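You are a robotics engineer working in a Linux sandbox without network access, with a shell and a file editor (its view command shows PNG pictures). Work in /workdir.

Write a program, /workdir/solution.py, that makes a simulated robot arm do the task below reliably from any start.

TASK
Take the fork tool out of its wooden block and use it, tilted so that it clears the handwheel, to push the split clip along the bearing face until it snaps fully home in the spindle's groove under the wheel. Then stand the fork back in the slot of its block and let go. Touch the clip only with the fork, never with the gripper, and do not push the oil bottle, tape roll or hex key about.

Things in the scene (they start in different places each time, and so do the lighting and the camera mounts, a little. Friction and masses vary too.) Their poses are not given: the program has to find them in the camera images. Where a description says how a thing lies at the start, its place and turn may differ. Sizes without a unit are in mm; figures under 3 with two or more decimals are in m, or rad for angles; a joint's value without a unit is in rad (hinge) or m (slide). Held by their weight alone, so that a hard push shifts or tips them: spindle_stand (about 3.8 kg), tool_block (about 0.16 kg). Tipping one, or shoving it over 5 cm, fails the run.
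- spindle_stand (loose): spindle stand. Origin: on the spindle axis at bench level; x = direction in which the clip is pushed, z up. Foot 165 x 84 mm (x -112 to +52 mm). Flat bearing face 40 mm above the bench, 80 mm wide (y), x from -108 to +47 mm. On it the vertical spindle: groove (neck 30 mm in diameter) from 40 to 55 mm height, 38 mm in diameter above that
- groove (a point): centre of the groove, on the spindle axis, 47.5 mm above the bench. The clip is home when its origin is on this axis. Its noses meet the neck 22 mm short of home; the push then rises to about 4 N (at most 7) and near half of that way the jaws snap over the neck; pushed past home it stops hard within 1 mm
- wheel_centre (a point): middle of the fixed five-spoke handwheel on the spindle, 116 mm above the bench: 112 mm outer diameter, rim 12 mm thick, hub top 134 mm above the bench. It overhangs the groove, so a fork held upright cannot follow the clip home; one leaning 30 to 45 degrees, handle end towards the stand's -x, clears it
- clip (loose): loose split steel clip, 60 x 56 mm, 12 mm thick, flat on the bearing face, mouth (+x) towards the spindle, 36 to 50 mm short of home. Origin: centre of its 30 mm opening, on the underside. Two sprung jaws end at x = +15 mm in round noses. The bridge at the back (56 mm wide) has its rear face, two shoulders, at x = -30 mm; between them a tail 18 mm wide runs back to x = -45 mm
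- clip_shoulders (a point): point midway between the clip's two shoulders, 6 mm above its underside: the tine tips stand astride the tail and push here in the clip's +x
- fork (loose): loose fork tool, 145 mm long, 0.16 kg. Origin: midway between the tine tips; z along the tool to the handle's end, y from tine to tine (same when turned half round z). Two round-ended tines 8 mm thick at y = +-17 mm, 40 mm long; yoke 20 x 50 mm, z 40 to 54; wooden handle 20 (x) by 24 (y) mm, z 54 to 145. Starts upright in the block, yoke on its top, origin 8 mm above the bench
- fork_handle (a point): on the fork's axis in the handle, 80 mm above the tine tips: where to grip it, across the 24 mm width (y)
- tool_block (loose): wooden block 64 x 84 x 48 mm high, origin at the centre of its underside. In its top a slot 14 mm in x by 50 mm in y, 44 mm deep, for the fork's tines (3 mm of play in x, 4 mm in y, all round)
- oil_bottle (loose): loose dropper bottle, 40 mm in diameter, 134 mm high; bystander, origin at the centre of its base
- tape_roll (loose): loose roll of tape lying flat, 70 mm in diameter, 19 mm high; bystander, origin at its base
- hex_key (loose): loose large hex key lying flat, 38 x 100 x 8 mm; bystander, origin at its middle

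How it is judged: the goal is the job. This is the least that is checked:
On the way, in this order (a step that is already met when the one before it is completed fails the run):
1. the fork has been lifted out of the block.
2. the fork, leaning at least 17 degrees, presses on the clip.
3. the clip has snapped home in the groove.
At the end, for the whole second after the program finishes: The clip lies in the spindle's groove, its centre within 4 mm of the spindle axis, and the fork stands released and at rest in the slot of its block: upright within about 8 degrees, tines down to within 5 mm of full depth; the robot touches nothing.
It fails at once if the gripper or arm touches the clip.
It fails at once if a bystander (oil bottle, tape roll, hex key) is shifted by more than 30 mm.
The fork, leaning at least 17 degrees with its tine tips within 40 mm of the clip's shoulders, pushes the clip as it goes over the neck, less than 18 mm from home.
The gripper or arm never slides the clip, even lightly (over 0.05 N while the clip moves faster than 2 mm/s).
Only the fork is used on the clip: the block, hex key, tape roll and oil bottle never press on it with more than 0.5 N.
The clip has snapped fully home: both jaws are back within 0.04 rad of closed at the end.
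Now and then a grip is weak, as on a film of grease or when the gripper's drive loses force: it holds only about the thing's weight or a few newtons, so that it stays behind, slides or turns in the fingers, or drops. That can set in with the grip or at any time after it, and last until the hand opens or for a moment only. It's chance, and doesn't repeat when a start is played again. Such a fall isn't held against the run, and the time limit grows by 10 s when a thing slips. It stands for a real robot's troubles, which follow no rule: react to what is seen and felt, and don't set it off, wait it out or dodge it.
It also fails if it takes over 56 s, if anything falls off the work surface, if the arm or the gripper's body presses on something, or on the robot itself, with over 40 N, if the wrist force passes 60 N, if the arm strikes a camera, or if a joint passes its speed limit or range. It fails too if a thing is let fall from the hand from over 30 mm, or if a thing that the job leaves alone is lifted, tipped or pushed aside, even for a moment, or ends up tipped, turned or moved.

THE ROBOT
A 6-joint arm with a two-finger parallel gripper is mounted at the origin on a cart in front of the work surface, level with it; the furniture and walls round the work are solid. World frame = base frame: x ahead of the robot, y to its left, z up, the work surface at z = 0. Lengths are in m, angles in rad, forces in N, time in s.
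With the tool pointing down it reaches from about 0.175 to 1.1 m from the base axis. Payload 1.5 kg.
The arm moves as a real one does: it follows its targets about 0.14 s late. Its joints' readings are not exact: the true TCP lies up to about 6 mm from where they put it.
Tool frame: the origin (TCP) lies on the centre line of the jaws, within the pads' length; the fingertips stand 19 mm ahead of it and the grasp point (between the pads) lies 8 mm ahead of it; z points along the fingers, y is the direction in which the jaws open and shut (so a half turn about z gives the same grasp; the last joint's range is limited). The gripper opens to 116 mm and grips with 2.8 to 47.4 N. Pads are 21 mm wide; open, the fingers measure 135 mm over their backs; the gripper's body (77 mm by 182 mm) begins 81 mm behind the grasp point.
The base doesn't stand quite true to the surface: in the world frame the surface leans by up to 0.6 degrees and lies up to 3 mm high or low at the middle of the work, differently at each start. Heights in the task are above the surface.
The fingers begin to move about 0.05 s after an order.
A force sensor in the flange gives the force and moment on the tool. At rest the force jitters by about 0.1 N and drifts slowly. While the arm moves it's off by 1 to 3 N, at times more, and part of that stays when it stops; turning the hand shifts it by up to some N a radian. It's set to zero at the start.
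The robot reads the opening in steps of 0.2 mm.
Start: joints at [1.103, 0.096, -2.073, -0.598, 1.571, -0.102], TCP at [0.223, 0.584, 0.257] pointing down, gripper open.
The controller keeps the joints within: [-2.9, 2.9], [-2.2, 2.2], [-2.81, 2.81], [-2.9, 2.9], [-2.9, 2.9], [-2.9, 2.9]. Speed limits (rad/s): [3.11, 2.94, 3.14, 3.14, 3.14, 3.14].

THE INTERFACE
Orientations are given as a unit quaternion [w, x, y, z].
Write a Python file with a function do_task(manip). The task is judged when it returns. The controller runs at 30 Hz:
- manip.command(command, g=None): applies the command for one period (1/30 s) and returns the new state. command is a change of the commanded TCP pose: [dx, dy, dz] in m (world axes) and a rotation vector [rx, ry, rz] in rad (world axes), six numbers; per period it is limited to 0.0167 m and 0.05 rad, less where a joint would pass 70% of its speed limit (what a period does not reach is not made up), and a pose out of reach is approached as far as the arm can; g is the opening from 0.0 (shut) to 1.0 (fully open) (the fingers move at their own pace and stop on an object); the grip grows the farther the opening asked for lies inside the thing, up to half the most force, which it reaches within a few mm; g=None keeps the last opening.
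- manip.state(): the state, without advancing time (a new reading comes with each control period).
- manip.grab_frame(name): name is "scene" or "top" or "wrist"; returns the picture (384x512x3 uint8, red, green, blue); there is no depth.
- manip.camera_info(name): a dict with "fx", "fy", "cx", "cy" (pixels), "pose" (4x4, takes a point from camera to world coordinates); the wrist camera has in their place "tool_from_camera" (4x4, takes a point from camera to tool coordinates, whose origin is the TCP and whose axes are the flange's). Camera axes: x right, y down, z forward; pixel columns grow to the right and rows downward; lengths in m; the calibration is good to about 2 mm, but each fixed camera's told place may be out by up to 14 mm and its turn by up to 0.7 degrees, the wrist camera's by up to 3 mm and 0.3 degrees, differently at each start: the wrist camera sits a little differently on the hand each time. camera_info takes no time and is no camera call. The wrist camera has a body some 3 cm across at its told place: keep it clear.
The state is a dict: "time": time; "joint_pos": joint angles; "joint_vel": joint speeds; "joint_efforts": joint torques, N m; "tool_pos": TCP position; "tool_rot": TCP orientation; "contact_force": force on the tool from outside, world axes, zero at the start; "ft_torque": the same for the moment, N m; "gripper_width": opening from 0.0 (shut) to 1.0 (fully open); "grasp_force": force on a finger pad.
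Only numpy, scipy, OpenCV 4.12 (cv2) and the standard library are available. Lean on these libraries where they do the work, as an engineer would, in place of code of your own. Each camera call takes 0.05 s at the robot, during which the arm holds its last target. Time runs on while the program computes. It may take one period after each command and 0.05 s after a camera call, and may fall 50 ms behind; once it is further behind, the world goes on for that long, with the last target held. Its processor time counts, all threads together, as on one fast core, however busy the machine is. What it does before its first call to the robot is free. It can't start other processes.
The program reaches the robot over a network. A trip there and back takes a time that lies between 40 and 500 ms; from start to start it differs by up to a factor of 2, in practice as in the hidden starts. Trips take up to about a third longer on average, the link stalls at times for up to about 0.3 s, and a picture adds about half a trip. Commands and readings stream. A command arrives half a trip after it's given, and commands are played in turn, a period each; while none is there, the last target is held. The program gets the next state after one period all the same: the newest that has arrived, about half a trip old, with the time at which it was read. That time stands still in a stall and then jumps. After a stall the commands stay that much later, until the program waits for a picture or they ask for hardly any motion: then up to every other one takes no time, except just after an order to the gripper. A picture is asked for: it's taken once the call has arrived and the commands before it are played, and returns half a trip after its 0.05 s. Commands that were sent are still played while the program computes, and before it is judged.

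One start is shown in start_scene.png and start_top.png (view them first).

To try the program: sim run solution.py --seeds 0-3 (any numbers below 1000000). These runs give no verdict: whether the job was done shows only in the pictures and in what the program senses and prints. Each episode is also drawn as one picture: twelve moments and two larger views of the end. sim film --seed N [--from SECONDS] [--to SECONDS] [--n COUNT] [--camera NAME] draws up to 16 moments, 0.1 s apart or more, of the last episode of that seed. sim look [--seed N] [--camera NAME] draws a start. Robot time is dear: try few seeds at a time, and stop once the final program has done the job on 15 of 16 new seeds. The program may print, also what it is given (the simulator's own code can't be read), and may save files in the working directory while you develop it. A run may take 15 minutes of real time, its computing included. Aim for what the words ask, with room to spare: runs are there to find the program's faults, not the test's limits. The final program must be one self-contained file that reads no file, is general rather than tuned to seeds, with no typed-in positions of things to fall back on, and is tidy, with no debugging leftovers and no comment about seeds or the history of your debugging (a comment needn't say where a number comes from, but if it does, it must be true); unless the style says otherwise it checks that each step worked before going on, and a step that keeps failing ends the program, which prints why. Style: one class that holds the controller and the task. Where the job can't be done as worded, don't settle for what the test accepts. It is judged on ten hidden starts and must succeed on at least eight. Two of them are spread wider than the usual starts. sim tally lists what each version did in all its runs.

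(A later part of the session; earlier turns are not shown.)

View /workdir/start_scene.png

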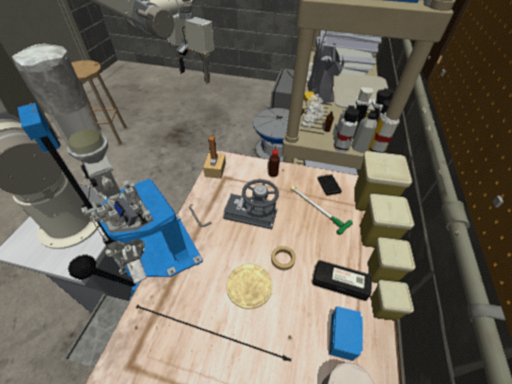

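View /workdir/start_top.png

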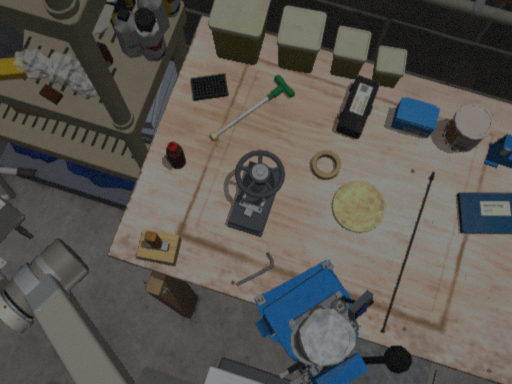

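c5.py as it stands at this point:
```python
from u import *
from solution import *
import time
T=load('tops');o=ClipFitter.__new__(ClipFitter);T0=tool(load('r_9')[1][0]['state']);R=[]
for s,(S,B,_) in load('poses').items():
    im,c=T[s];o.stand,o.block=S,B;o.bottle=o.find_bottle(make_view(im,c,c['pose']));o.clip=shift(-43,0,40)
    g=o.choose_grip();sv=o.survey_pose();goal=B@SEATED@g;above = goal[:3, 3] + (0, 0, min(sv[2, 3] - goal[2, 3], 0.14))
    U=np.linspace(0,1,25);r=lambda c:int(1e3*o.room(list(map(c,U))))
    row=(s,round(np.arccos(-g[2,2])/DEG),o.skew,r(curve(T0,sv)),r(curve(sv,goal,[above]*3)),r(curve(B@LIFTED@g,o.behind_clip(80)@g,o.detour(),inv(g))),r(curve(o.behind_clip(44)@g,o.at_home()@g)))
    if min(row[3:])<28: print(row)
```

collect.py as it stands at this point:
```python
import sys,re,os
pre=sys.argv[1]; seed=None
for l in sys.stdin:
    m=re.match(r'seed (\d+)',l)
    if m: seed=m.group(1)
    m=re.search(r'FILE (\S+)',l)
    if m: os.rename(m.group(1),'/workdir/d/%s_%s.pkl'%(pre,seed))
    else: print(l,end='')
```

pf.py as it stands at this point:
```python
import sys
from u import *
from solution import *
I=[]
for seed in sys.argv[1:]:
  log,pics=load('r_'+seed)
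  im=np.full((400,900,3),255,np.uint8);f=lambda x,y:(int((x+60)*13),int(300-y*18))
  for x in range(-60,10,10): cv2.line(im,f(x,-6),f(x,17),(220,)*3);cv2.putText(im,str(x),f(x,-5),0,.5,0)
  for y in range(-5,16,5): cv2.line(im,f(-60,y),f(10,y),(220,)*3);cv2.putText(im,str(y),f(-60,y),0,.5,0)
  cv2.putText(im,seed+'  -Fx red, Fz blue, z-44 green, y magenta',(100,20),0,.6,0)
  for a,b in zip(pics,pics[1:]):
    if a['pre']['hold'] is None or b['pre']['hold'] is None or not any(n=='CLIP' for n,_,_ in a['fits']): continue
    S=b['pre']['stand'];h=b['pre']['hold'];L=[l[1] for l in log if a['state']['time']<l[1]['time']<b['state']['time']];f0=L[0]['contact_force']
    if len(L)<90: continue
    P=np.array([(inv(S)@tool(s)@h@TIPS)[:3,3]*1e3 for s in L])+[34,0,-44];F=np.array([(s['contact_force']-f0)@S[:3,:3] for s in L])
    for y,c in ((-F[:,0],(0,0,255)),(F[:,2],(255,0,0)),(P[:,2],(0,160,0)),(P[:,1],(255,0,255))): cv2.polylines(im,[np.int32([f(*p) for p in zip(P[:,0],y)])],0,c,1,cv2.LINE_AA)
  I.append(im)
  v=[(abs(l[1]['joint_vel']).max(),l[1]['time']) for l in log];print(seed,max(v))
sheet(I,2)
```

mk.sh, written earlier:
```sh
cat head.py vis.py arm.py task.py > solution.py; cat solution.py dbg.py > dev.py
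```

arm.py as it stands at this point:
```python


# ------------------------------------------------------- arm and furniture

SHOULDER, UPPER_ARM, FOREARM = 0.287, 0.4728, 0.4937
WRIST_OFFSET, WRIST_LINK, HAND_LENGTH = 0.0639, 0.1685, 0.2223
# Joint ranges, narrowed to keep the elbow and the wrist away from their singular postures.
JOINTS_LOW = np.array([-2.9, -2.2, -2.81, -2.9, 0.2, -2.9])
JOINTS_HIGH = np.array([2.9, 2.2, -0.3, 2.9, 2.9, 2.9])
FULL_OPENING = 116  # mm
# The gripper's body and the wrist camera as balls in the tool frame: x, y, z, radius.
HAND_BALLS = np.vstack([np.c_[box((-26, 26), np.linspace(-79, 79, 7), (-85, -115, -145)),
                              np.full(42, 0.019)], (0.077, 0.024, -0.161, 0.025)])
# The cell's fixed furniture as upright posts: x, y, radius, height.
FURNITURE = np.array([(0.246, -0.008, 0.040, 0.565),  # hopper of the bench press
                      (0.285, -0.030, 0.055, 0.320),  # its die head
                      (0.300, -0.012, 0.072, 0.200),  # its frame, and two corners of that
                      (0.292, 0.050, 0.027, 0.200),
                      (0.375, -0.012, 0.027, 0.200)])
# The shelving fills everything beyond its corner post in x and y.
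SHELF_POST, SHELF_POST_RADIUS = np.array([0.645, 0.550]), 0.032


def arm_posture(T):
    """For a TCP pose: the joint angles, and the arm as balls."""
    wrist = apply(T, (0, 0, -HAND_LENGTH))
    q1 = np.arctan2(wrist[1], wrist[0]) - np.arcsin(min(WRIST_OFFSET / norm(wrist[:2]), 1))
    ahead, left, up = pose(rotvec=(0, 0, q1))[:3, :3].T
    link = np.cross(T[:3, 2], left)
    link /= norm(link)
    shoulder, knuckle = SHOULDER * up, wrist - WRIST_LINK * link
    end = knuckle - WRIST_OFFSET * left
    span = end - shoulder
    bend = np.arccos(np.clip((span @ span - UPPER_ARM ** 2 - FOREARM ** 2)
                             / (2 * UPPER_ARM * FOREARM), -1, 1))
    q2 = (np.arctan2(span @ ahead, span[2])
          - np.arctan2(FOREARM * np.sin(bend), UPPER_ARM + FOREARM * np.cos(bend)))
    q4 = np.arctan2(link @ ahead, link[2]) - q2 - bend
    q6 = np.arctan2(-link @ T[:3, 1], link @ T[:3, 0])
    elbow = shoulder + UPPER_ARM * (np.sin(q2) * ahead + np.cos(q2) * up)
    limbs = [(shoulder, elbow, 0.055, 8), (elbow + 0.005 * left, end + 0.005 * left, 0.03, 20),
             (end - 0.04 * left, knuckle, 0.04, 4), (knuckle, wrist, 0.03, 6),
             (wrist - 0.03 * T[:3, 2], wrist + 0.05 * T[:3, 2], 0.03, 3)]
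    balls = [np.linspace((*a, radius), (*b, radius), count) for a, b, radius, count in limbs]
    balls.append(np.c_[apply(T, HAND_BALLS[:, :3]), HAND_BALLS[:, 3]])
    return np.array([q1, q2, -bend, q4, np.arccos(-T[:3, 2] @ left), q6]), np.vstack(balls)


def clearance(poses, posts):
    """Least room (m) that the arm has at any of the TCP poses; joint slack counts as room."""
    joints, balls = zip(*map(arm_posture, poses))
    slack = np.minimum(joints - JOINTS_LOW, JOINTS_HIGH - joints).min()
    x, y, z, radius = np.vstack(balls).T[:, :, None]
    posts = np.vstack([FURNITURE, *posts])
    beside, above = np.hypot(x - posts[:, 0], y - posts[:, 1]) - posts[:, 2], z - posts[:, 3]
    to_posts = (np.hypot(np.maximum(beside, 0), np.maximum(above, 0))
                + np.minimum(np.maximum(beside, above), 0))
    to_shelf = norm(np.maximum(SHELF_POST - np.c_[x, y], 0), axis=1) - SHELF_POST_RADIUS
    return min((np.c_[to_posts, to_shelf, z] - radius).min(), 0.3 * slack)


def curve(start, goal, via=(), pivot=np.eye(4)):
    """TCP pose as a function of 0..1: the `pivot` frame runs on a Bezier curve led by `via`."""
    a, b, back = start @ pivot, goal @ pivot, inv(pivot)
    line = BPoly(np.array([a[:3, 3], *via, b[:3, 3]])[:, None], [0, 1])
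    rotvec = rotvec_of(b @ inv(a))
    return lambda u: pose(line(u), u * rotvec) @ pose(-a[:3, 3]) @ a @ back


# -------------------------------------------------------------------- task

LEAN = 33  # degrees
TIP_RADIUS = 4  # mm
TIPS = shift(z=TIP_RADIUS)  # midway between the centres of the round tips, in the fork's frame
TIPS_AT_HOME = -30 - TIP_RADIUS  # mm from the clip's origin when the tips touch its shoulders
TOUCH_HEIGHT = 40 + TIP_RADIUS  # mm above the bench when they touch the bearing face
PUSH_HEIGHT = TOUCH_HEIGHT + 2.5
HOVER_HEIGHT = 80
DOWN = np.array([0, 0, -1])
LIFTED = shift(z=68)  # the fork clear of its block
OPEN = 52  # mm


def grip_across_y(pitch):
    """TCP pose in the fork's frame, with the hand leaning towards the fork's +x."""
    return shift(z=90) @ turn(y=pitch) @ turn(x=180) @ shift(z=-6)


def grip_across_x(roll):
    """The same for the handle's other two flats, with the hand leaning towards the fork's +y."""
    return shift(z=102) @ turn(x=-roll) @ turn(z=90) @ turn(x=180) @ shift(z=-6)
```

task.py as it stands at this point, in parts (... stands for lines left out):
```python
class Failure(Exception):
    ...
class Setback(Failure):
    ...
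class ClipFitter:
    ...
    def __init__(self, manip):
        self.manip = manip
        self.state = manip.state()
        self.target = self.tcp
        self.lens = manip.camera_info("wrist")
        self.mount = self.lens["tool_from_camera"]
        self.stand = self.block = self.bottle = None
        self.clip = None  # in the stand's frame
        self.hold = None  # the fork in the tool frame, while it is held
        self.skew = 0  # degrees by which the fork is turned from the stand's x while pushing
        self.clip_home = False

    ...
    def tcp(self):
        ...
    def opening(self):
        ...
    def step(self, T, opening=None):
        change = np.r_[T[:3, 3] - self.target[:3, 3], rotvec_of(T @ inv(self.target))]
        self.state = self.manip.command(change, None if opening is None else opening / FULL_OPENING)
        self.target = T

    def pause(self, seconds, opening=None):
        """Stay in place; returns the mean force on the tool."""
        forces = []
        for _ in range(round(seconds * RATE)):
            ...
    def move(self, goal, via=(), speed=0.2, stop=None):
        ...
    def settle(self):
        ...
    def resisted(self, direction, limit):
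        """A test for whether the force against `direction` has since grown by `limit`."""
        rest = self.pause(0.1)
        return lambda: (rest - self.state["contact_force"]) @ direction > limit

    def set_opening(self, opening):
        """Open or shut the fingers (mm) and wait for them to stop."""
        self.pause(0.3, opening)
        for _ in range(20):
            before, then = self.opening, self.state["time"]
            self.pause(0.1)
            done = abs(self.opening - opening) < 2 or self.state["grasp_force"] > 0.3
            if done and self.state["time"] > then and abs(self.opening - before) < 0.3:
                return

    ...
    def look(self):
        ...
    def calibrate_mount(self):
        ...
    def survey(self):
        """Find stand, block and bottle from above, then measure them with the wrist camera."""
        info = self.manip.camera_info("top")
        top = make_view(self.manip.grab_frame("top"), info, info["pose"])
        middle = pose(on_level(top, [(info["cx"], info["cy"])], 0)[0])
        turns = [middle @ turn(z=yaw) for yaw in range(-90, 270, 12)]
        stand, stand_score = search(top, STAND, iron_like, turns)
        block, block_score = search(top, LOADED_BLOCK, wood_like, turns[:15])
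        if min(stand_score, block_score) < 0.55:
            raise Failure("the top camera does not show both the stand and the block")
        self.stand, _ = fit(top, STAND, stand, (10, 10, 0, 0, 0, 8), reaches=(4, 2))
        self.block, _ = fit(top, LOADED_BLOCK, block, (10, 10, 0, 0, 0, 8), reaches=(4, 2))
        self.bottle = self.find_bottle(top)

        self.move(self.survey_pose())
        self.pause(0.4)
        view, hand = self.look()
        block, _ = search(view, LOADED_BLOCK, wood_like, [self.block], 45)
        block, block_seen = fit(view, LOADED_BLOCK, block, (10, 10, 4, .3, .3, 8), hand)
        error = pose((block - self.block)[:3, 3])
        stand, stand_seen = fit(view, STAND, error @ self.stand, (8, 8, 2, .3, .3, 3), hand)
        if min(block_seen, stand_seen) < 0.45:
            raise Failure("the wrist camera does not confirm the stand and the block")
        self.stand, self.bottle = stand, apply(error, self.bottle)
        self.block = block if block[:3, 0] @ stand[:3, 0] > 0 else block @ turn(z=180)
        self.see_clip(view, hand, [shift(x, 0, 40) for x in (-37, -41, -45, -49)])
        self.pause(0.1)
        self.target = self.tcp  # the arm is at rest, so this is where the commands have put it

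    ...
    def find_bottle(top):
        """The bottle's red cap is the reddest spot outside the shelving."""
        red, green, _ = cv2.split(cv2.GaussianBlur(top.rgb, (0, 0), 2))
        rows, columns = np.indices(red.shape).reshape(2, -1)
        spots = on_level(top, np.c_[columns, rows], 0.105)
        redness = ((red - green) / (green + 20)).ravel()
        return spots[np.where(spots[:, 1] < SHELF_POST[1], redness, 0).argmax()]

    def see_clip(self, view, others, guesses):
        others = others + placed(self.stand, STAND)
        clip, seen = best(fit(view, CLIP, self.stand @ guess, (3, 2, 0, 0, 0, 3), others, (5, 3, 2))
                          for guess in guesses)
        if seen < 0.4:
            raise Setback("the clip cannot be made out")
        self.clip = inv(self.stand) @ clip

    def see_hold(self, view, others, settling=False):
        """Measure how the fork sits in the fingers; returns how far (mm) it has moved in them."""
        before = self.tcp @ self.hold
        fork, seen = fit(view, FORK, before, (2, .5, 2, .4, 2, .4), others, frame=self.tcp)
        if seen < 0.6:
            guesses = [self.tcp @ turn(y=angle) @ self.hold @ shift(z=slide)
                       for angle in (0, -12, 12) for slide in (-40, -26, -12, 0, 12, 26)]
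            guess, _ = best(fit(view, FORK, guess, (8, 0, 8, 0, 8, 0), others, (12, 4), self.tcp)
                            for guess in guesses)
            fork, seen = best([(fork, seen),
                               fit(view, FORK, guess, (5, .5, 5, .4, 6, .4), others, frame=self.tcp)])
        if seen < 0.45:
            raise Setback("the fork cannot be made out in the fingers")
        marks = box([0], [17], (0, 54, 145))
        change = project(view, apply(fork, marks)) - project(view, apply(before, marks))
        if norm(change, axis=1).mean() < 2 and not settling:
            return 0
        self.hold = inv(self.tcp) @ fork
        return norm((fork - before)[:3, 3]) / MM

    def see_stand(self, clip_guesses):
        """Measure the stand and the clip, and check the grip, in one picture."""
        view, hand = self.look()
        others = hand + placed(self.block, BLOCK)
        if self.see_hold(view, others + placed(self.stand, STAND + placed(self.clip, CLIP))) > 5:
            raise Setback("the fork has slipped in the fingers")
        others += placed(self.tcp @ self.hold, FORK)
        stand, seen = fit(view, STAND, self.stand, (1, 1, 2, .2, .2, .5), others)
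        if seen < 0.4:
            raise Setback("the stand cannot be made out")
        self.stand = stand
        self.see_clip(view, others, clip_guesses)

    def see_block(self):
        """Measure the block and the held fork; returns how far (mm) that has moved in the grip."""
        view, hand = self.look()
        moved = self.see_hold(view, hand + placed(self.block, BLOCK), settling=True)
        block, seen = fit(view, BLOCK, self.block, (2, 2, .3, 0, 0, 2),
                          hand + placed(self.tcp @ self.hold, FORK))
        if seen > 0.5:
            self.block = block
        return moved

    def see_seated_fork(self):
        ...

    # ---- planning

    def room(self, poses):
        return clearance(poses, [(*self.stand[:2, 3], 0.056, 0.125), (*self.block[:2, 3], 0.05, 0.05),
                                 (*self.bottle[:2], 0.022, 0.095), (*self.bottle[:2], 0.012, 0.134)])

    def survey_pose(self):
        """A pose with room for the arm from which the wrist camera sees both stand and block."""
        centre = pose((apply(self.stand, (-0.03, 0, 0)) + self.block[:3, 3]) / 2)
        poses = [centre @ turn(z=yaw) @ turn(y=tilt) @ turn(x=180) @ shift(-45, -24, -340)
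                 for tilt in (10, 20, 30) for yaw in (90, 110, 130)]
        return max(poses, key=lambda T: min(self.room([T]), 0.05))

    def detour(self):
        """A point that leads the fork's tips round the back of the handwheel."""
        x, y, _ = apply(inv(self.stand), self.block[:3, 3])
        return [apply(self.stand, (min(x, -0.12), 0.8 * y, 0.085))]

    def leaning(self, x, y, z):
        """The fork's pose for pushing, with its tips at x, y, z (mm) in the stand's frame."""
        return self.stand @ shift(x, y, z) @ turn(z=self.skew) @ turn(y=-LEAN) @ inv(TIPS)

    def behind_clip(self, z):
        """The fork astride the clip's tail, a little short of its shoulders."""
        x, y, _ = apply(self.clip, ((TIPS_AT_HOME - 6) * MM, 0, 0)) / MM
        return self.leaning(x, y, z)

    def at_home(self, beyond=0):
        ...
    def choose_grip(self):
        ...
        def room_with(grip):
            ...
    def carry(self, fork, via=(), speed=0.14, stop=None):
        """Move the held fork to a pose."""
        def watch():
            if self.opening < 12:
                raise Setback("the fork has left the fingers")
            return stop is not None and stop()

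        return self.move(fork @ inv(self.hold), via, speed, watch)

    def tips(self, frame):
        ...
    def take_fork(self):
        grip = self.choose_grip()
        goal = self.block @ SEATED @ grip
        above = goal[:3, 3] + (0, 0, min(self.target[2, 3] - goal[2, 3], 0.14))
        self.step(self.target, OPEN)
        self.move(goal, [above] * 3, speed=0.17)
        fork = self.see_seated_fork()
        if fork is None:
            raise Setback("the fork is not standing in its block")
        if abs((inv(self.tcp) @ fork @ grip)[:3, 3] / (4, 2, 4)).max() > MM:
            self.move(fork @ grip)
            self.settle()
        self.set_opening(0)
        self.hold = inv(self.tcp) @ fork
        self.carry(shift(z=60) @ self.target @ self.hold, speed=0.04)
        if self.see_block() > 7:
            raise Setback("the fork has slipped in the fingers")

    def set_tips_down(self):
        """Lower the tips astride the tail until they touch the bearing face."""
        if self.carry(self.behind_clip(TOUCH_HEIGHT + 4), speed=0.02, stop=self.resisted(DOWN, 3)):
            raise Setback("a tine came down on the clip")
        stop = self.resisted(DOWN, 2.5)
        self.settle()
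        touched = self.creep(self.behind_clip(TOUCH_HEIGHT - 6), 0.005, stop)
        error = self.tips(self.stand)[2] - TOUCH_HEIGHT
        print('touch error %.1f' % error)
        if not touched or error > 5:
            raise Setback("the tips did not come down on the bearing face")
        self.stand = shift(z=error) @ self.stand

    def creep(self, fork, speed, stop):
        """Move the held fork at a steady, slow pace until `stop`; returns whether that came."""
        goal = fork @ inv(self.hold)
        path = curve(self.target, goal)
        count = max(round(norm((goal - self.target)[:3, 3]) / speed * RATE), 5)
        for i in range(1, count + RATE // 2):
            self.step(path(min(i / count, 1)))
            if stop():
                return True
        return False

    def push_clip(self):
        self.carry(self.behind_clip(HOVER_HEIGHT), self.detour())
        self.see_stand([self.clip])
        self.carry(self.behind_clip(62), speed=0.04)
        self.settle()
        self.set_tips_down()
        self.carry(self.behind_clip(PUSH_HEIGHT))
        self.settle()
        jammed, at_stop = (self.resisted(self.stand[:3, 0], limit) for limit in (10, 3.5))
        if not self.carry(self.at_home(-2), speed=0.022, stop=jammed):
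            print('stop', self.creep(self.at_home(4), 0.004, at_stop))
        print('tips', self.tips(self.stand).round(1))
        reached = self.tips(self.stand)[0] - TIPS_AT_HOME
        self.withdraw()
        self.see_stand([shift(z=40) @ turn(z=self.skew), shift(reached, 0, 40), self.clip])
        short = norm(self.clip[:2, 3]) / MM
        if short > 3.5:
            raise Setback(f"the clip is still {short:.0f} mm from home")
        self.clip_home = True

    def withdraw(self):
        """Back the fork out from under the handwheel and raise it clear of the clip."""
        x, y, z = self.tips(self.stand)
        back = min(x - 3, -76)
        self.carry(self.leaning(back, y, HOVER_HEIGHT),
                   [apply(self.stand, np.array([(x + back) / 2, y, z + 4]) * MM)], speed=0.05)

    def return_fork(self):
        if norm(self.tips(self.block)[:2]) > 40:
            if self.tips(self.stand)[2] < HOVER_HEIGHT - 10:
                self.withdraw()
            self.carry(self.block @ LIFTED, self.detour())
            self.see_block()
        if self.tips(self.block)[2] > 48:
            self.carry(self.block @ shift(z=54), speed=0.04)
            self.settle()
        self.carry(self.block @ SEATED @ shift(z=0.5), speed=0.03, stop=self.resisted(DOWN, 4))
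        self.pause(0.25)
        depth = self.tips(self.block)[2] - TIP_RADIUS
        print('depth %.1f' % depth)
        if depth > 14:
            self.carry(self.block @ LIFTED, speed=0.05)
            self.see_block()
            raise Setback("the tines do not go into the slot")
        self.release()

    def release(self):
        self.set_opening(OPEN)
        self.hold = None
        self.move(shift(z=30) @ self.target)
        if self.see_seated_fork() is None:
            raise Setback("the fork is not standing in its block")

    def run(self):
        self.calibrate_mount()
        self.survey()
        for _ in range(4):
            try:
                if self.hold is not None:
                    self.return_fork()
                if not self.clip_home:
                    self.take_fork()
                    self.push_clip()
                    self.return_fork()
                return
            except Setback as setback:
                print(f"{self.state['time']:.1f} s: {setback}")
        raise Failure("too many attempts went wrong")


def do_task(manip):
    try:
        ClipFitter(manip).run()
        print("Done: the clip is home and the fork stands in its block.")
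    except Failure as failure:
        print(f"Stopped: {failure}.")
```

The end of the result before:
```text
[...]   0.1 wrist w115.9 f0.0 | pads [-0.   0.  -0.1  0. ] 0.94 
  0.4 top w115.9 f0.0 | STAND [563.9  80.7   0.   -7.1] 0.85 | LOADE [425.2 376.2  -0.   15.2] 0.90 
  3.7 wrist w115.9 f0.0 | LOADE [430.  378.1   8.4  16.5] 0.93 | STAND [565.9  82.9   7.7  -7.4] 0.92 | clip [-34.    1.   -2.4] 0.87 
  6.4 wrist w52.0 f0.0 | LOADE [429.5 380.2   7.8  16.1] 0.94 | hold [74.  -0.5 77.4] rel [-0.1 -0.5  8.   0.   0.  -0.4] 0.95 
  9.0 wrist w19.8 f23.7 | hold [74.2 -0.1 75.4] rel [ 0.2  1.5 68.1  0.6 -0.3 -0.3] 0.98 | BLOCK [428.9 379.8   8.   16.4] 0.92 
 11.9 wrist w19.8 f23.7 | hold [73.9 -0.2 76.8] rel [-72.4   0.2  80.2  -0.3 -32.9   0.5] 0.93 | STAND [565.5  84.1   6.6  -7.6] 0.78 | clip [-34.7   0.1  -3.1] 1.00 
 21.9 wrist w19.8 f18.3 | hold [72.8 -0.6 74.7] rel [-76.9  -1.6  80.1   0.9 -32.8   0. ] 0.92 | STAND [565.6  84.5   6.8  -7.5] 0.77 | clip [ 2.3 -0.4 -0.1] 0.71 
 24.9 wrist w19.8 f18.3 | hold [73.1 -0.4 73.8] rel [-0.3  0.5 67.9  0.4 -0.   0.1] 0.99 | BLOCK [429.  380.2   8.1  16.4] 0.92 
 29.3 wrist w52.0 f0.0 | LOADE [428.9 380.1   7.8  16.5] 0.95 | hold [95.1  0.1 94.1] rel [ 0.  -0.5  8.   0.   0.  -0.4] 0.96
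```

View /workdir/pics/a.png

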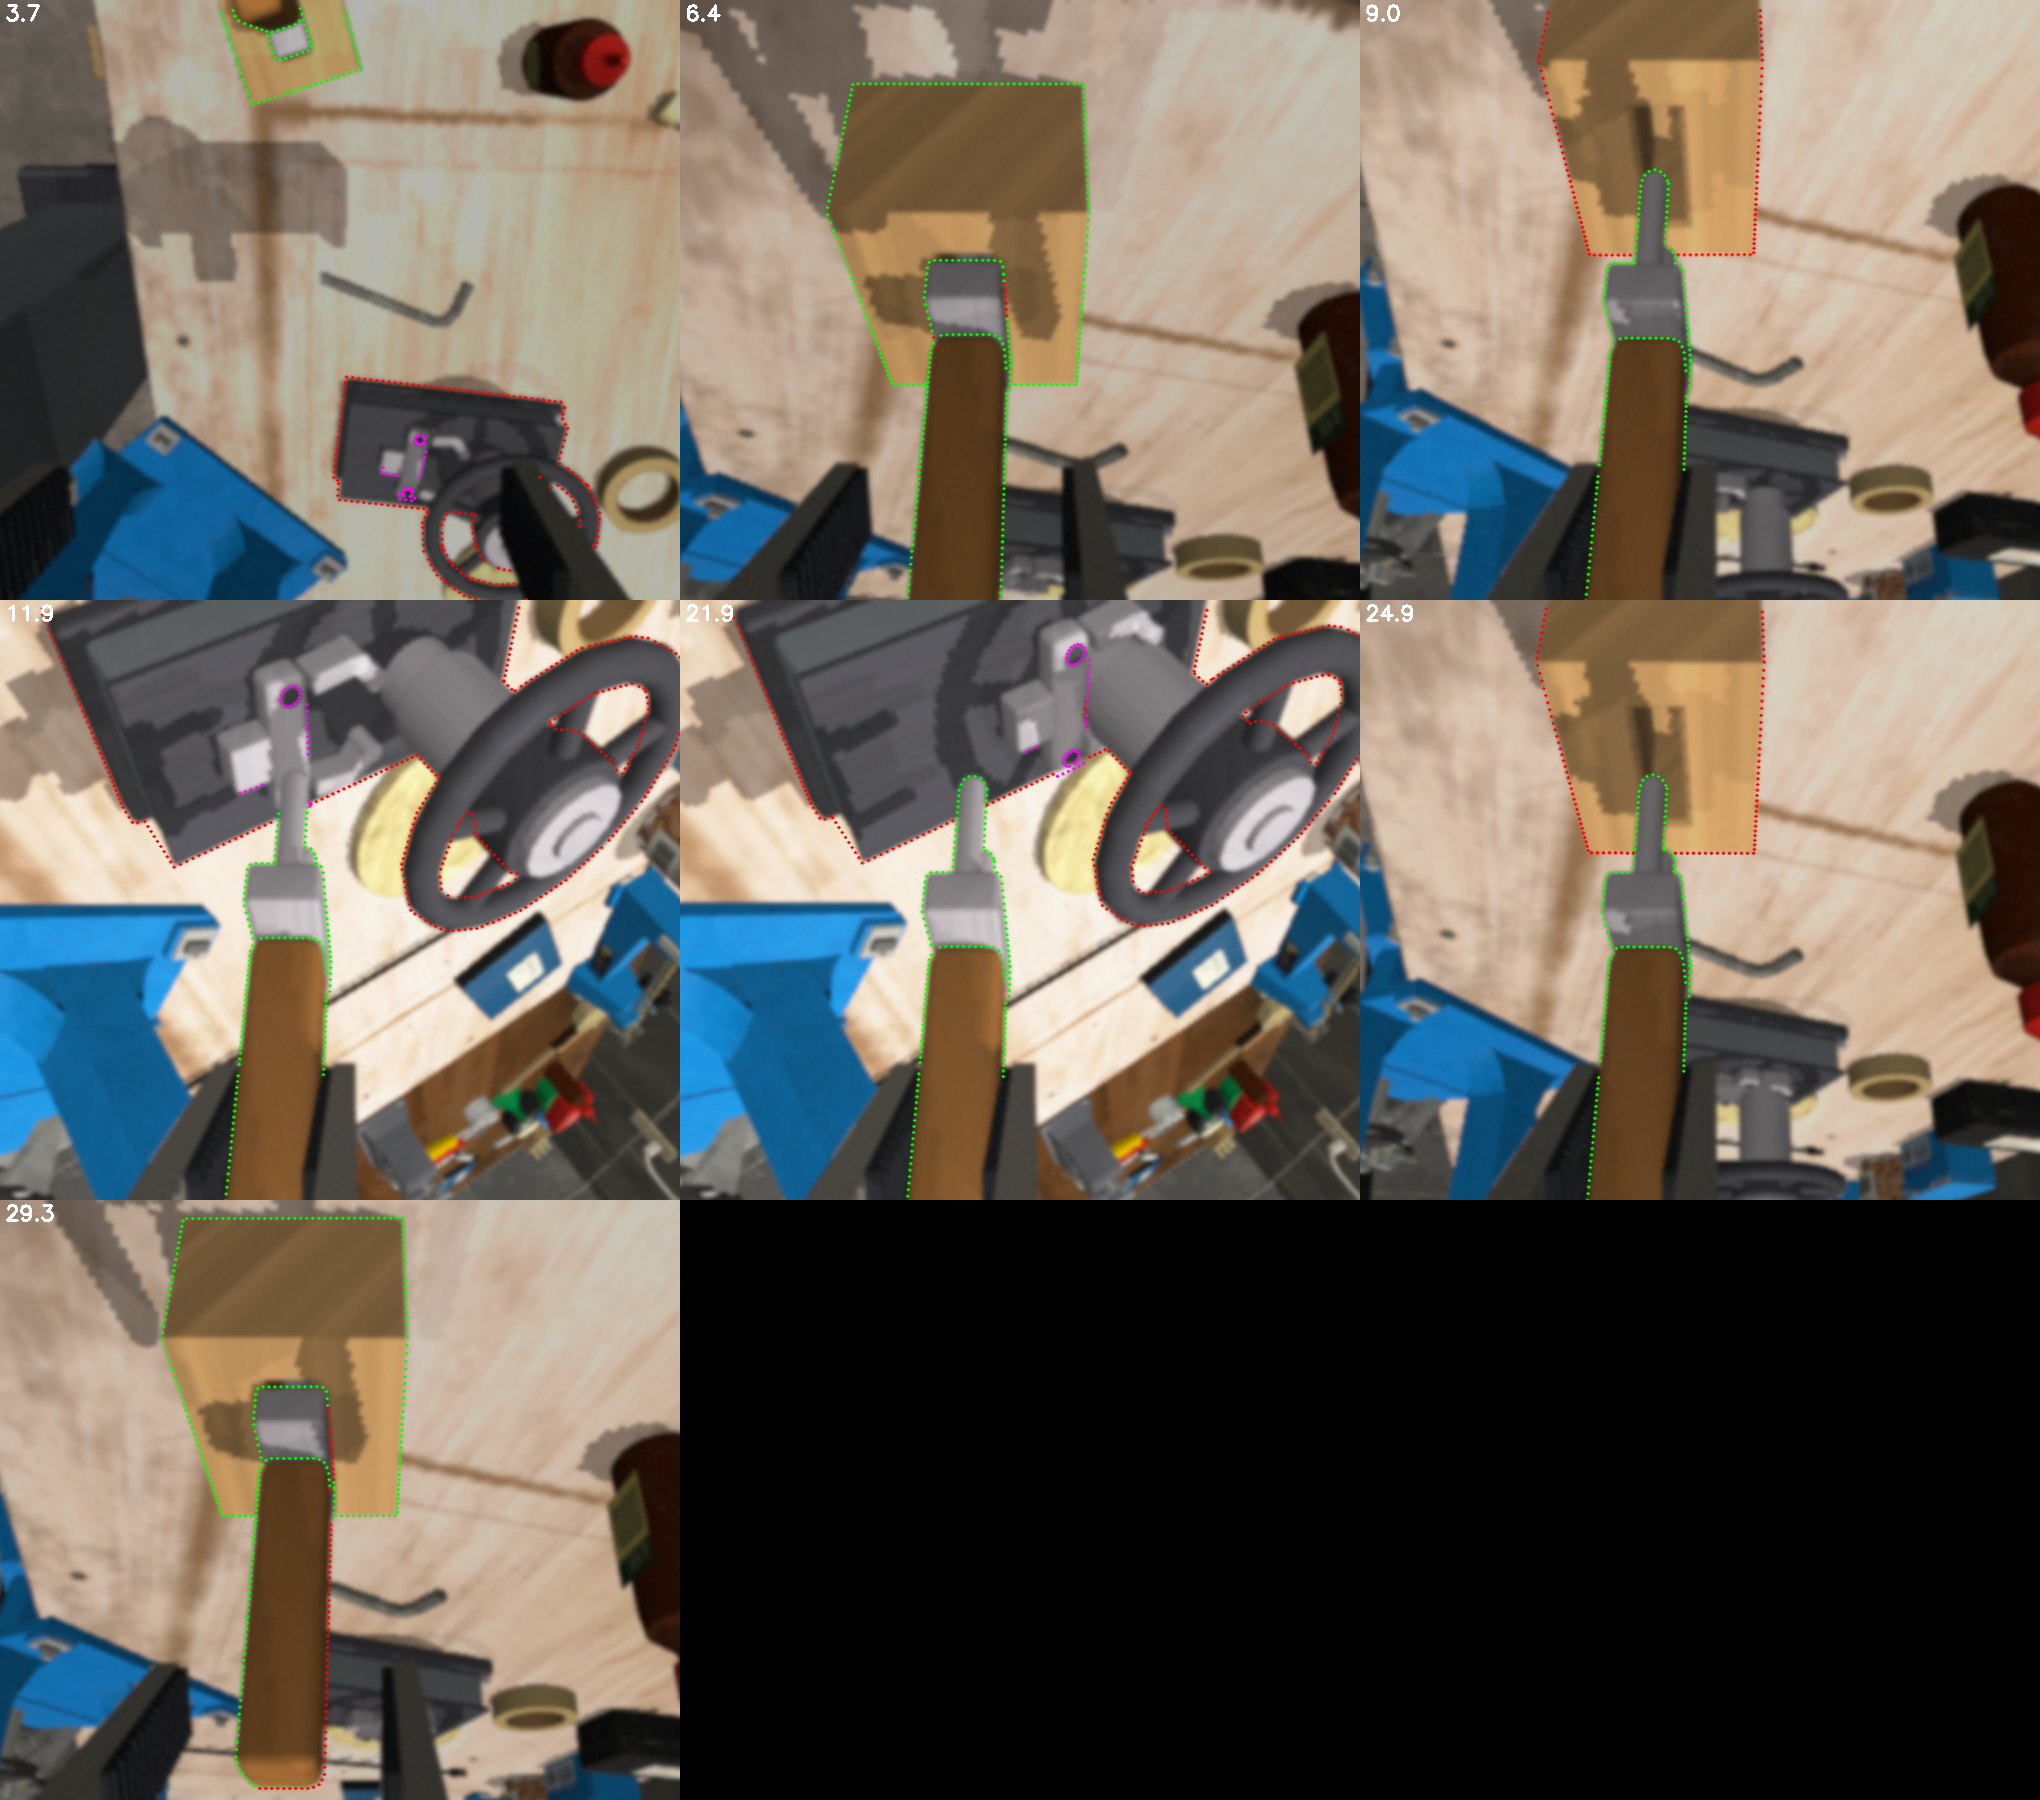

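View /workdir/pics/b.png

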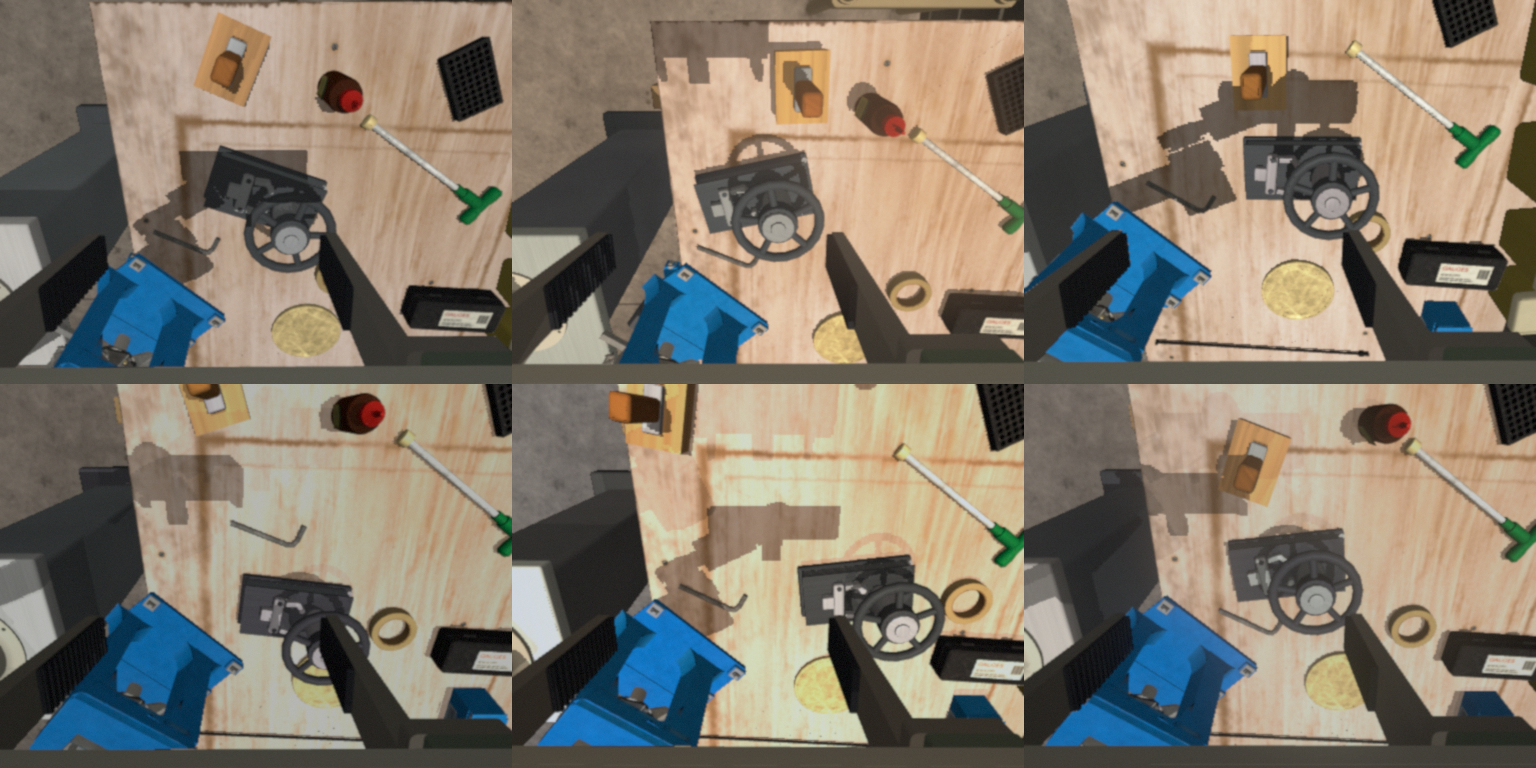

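```bash
cd /workdir; python3 - <<'E'
s=open('arm.py').read()
s=s.replace('''TOUCH_HEIGHT = 40 + TIP_RADIUS  # mm above the bench when they touch the bearing face
PUSH_HEIGHT = TOUCH_HEIGHT + 2.5
HOVER_HEIGHT = 80
''','''PUSH_HEIGHT = 47  # mm, of the tips above the bench: 3 mm clear of the bearing face
HOVER_HEIGHT = 76  # mm, clear of the clip
''')
open('arm.py','w').write(s)
s=open('task.py').read()
a=s.index("    def set_tips_down");b=s.index("    def creep(");s=s[:a]+s[b:]
s=s.replace("TOUCH_HEIGHT","PUSH_HEIGHT")
a=s.index("    def survey_pose");b=s.index("    def detour")
s=s[:a]+'''    def survey_pose(self):
        """A pose with room for the arm from which the wrist camera sees both stand and block."""
        corners = np.vstack([piece[1] for piece in placed(self.stand, STAND[:2])
                             + placed(self.block, LOADED_BLOCK)])

        def merit(T):
            x, y, z = apply(inv(T @ self.mount), corners).T
            inside = np.min([0.6 - abs(x / z), y / z + 0.48, 0.16 - y / z])  # above the fingers
            return min(self.room([T]), 0.05) + 0.2 * min(inside, 0)

        centre = pose((apply(self.stand, (-0.03, 0, 0)) + self.block[:3, 3]) / 2)
        poses = [centre @ turn(z=yaw) @ turn(y=tilt) @ turn(x=180) @ shift(-ahead, -24, -distance)
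                 for distance in (340, 400) for yaw in (90, 70) for tilt in (10, 20)
                 for ahead in (45, 15)]
        return max(poses, key=merit)

'''+s[b:]
a=s.index("        block, _ = search(view, LOADED_BLOCK");b=s.index("        self.pause(0.1)\n        self.target")
s=s[:a]+'''        stand, _ = search(view, STAND, iron_like, [self.stand], 40)
        block, _ = search(view, LOADED_BLOCK, wood_like, [self.block], 40)
        # The top camera is out by much the same for both, so either search can guide both fits.
        errors = [pose((stand - self.stand)[:3, 3]), pose((block - self.block)[:3, 3])]
        (stand, stand_seen), (block, block_seen) = (
            best(fit(view, shape, error @ guess, (10, 10, 4, .3, .3, 5), hand) for error in errors)
            for shape, guess in ((STAND, self.stand), (LOADED_BLOCK, self.block)))
        if min(block_seen, stand_seen) < 0.45:
            raise Setback("the wrist camera does not confirm the stand and the block")
        self.bottle += (block - self.block)[:3, 3]
        self.stand = stand
        self.block = block if block[:3, 0] @ stand[:3, 0] > 0 else block @ turn(z=180)
        if not self.see_clip(view, hand, CLIP_STARTS):
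            raise Setback("the clip cannot be made out")
'''+s[b:]
s=s.replace('raise Failure("the top camera','raise Setback("the top camera')
a=s.index("    def see_clip");b=s.index("    def see_hold")
s=s[:a]+'''    def see_clip(self, view, others, guesses):
        """Measure the clip, near `guesses` or else anywhere on its way; returns if it was seen."""
        others = others + placed(self.stand, STAND)
        anywhere = [shift(x, 0, 40) for x in range(-58, 3, 4)]
        for starts in (guesses, guesses + anywhere):
            clip, seen = best(fit(view, CLIP, self.stand @ start, (3, 2, 0, 0, 0, 3), others, (5, 3, 2))
                              for start in starts)
            if seen > 0.55:
                break
        if seen > 0.42:
            self.clip = inv(self.stand) @ clip
        return seen > 0.42

'''+s[b:]
a=s.index("    def see_stand");b=s.index("    def see_block")
s=s[:a]+'''    def see_stand(self, clip_guesses):
        """Measure fork, stand and clip; returns the fork's slip (mm) and if the clip was seen."""
        view, hand = self.look()
        others = hand + placed(self.block, BLOCK)
        slip = self.see_hold(view, others + placed(self.stand, STAND + placed(clip_guesses[0], CLIP)))
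        others += placed(self.tcp @ self.hold, FORK)
        stand, seen = fit(view, STAND, self.stand, (1, 1, 2, .2, .2, .5), others)
        if seen < 0.4:
            raise Setback("the stand cannot be made out")
        self.stand = stand
        return slip, self.see_clip(view, others, clip_guesses)

'''+s[b:]
a=s.index("    def push_clip");b=s.index("    def withdraw")
s=s[:a]+'''    def line_up(self):
        """Bring the tips down astride the clip's tail."""
        self.carry(self.behind_clip(HOVER_HEIGHT), self.detour())
        slip, clip_seen = self.see_stand([self.clip])
        if slip > MAX_SLIP:
            raise Setback("the fork has slipped in the fingers")
        if not clip_seen:
            raise Setback("the clip cannot be made out")
        self.carry(self.behind_clip(60), speed=0.04)
        self.settle()
        landed = self.resisted(DOWN, 3)
        if not self.carry(self.behind_clip(PUSH_HEIGHT), speed=0.018, stop=landed):
            self.settle()
        if landed():
            raise Setback("a tine came down on something")

    def push_clip(self):
        """Push the clip over the neck and gently up to its stop, then look whether it is home."""
        jammed, at_stop = (self.resisted(self.stand[:3, 0], limit) for limit in (10, 3.5))
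        stopped = (not self.carry(self.at_home(-2), speed=0.022, stop=jammed)
                   and self.creep(self.at_home(4), 0.004, at_stop))
        reached = self.tips(self.stand)[0] - TIPS_AT_HOME
        self.withdraw()
        slip, clip_seen = self.see_stand([shift(min(reached, 1), 0, 40) @ turn(z=self.skew)])
        if clip_seen:
            x, y, _ = self.clip[:3, 3] / MM
            self.clip_home = -0.5 < x < 4.5 and abs(y) < 3.5
        else:
            self.clip_home = stopped and abs(reached) < 3 and slip < 3
        if not self.clip_home:
            raise Setback("the clip is not home")

'''+s[b:]
s=s.replace("self.see_block() > 7","self.see_block() > MAX_SLIP")
a=s.index("    def return_fork");b=s.index("def do_task")
s=s[:a]+'''    def return_fork(self):
        """Stand the fork in its slot and let go."""
        if norm(self.tips(self.block)[:2]) > 40:
            if self.tips(self.stand)[2] < HOVER_HEIGHT - 10:
                self.withdraw()
            self.carry(self.block @ LIFTED, self.detour())
            self.see_block()
        x, y, z = self.tips(self.block)
        if z > 46 or abs(x) > 6 or abs(y) > 8:
            if z < 54:
                self.carry(shift(z=60 - z) @ self.target @ self.hold, speed=0.05)
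            self.carry(self.block @ shift(z=54), speed=0.04)
            self.settle()
        self.carry(self.block @ SEATED, speed=0.03, stop=self.resisted(DOWN, 4))
        self.see_block()
        if norm(self.tips(self.block @ SEATED @ TIPS)) > 6:
            self.carry(self.block @ LIFTED, speed=0.05)
            self.see_block()
            raise Setback("the tines did not go into the slot")
        self.let_go()

    def let_go(self):
        self.set_opening(OPEN)
        self.hold = None
        self.move(shift(z=20) @ self.target)
        self.fork_lost = self.see_seated_fork() is None
        if self.fork_lost:
            raise Setback("the fork is not standing in its block")

    def recover_fork(self):
        """Look for a fork that has left the fingers."""
        self.set_opening(OPEN)
        self.move(self.survey_pose(), [self.target[:3, 3] + (0, 0, 0.15)])
        if self.see_seated_fork() is None:
            self.manip.grab_frame("top")
            raise Failure("the fork has fallen")
        self.fork_lost = False

    def run(self):
        self.calibrate_mount()
        for _ in range(ATTEMPTS):
            try:
                if self.clip is None:
                    self.survey()
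                if self.fork_lost:
                    self.recover_fork()
                if self.hold is not None:
                    self.return_fork()
                if not self.clip_home:
                    self.take_fork()
                    self.line_up()
                    self.push_clip()
                    self.return_fork()
                return
            except Setback as setback:
                print(f"At {self.state['time']:.1f} s: {setback}.")
        raise Failure(f"{ATTEMPTS} attempts went wrong")


'''+s[b:]
a=s.index("        def watch():");b=s.index("    def tips(")
s=s[:a]+"        return self.move(fork @ inv(self.hold), via, speed, stop)\n\n"+s[b:]
s=s.replace('''        self.target = T

''','''        self.target = T
        if self.hold is not None and self.opening < 12:
            self.hold, self.fork_lost = None, True
            raise Setback("the fork has left the fingers")

''').replace("        self.clip_home = False\n","        self.clip_home = self.fork_lost = False\n")
open('task.py','w').write(s)
s=open('arm.py').read()
s=s.replace("OPEN = 52  # mm\n","OPEN = 52  # mm\nMAX_SLIP = 6  # mm at the tips; after more than this the fork is gripped afresh\nATTEMPTS = 5\nCLIP_STARTS = [shift(x, 0, 40) for x in (-36, -40, -44, -48)]\n");open('arm.py','w').write(s)
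E
sh mk.sh; python3 c5.py | head -30; sim run dev.py --seeds 8,103,106,107,111,126,135,138 | python3 collect.py r | grep -v drawn; python3 pf.py 8 103 106 107 111 126 135 138 >/dev/null
```

View /workdir/pics/a.png

```text
seed 8: ran (29.31 s, 0.55 s of it while the program computed)
  peaks (forces smoothed over 0.04 s; joint_speed as a share of its limit): {'wrist_N': 6.7, 'joint_speed': 0.28}
  printed:
    skew 0 tilt 60 room pick 78 push 38
    Done: the clip is home and the fork stands in its block.
seed 103: ran (39.61 s, 0.7 s of it while the program computed)
  peaks (forces smoothed over 0.04 s; joint_speed as a share of its limit): {'wrist_N': 6.18, 'joint_speed': 0.28}
  printed:
    skew 0 tilt 70 room pick 25 push 40
    At 11.4 s: the stand cannot be made out.
    skew 0 tilt 65 room pick 28 push 51
    Done: the clip is home and the fork stands in its block.
seed 106: ran (26.61 s, 0.78 s of it while the program computed)
  peaks (forces smoothed over 0.04 s; joint_speed as a share of its limit): {'wrist_N': 4.36, 'joint_speed': 0.31}
  printed:
    skew 0 tilt 35 room pick 28 push 21
    Done: the clip is home and the fork stands in its block.
seed 107: ran (27.79 s, 0.53 s of it while the program computed)
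  peaks (forces smoothed over 0.04 s; joint_speed as a share of its limit): {'wrist_N': 6.89, 'joint_speed': 0.29}
  printed:
    skew 0 tilt 20 room pick 29 push 37
    Done: the clip is home and the fork stands in its block.
seed 111: ran (27.83 s, 0.49 s of it while the program computed)
  peaks (forces smoothed over 0.04 s; joint_speed as a share of its limit): {'wrist_N': 6.21, 'joint_speed': 0.27}
  printed:
    skew 0 tilt 45 room pick 98 push 37
    Done: the clip is home and the fork stands in its block.
seed 126: ran (27.34 s, 0.59 s of it while the program computed)
  peaks (forces smoothed over 0.04 s; joint_speed as a share of its limit): {'wrist_N': 5.88, 'joint_speed': 0.36}
  printed:
    skew -4 tilt 55 room pick 9 push 1
    Done: the clip is home and the fork stands in its block.
seed 135: ran (29.1 s, 0.47 s of it while the program computed)
  peaks (forces smoothed over 0.04 s; joint_speed as a share of its limit): {'wrist_N': 6.6, 'joint_speed': 0.33}
  printed:
    skew 0 tilt 40 room pick 15 push 14
    Done: the clip is home and the fork stands in its block.
seed 138: ran (29.22 s, 0.53 s of it while the program computed)
  peaks (forces smoothed over 0.04 s; joint_speed as a share of its limit): {'wrist_N': 5.82, 'joint_speed': 0.34}
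  printed:
    skew 0 tilt 60 room pick 36 push 35
    Done: the clip is home and the fork stands in its block.
8 run
Traceback (most recent call last):
  File "/workdir/c5.py", line 7, in <module>
    g=o.choose_grip();sv=o.survey_pose();goal=B@SEATED@g;above = goal[:3, 3] + (0, 0, min(sv[2, 3] - goal[2, 3], 0.14))
                         ~~~~~~~~~~~~~^^
  File "/workdir/solution.py", line 612, in survey_pose
    return max(poses, key=merit)
  File "/workdir/solution.py", line 604, in merit
    x, y, z = apply(inv(T @ self.mount), corners).T
                            ^^^^^^^^^^
AttributeError: 'ClipFitter' object has no attribute 'mount'
```

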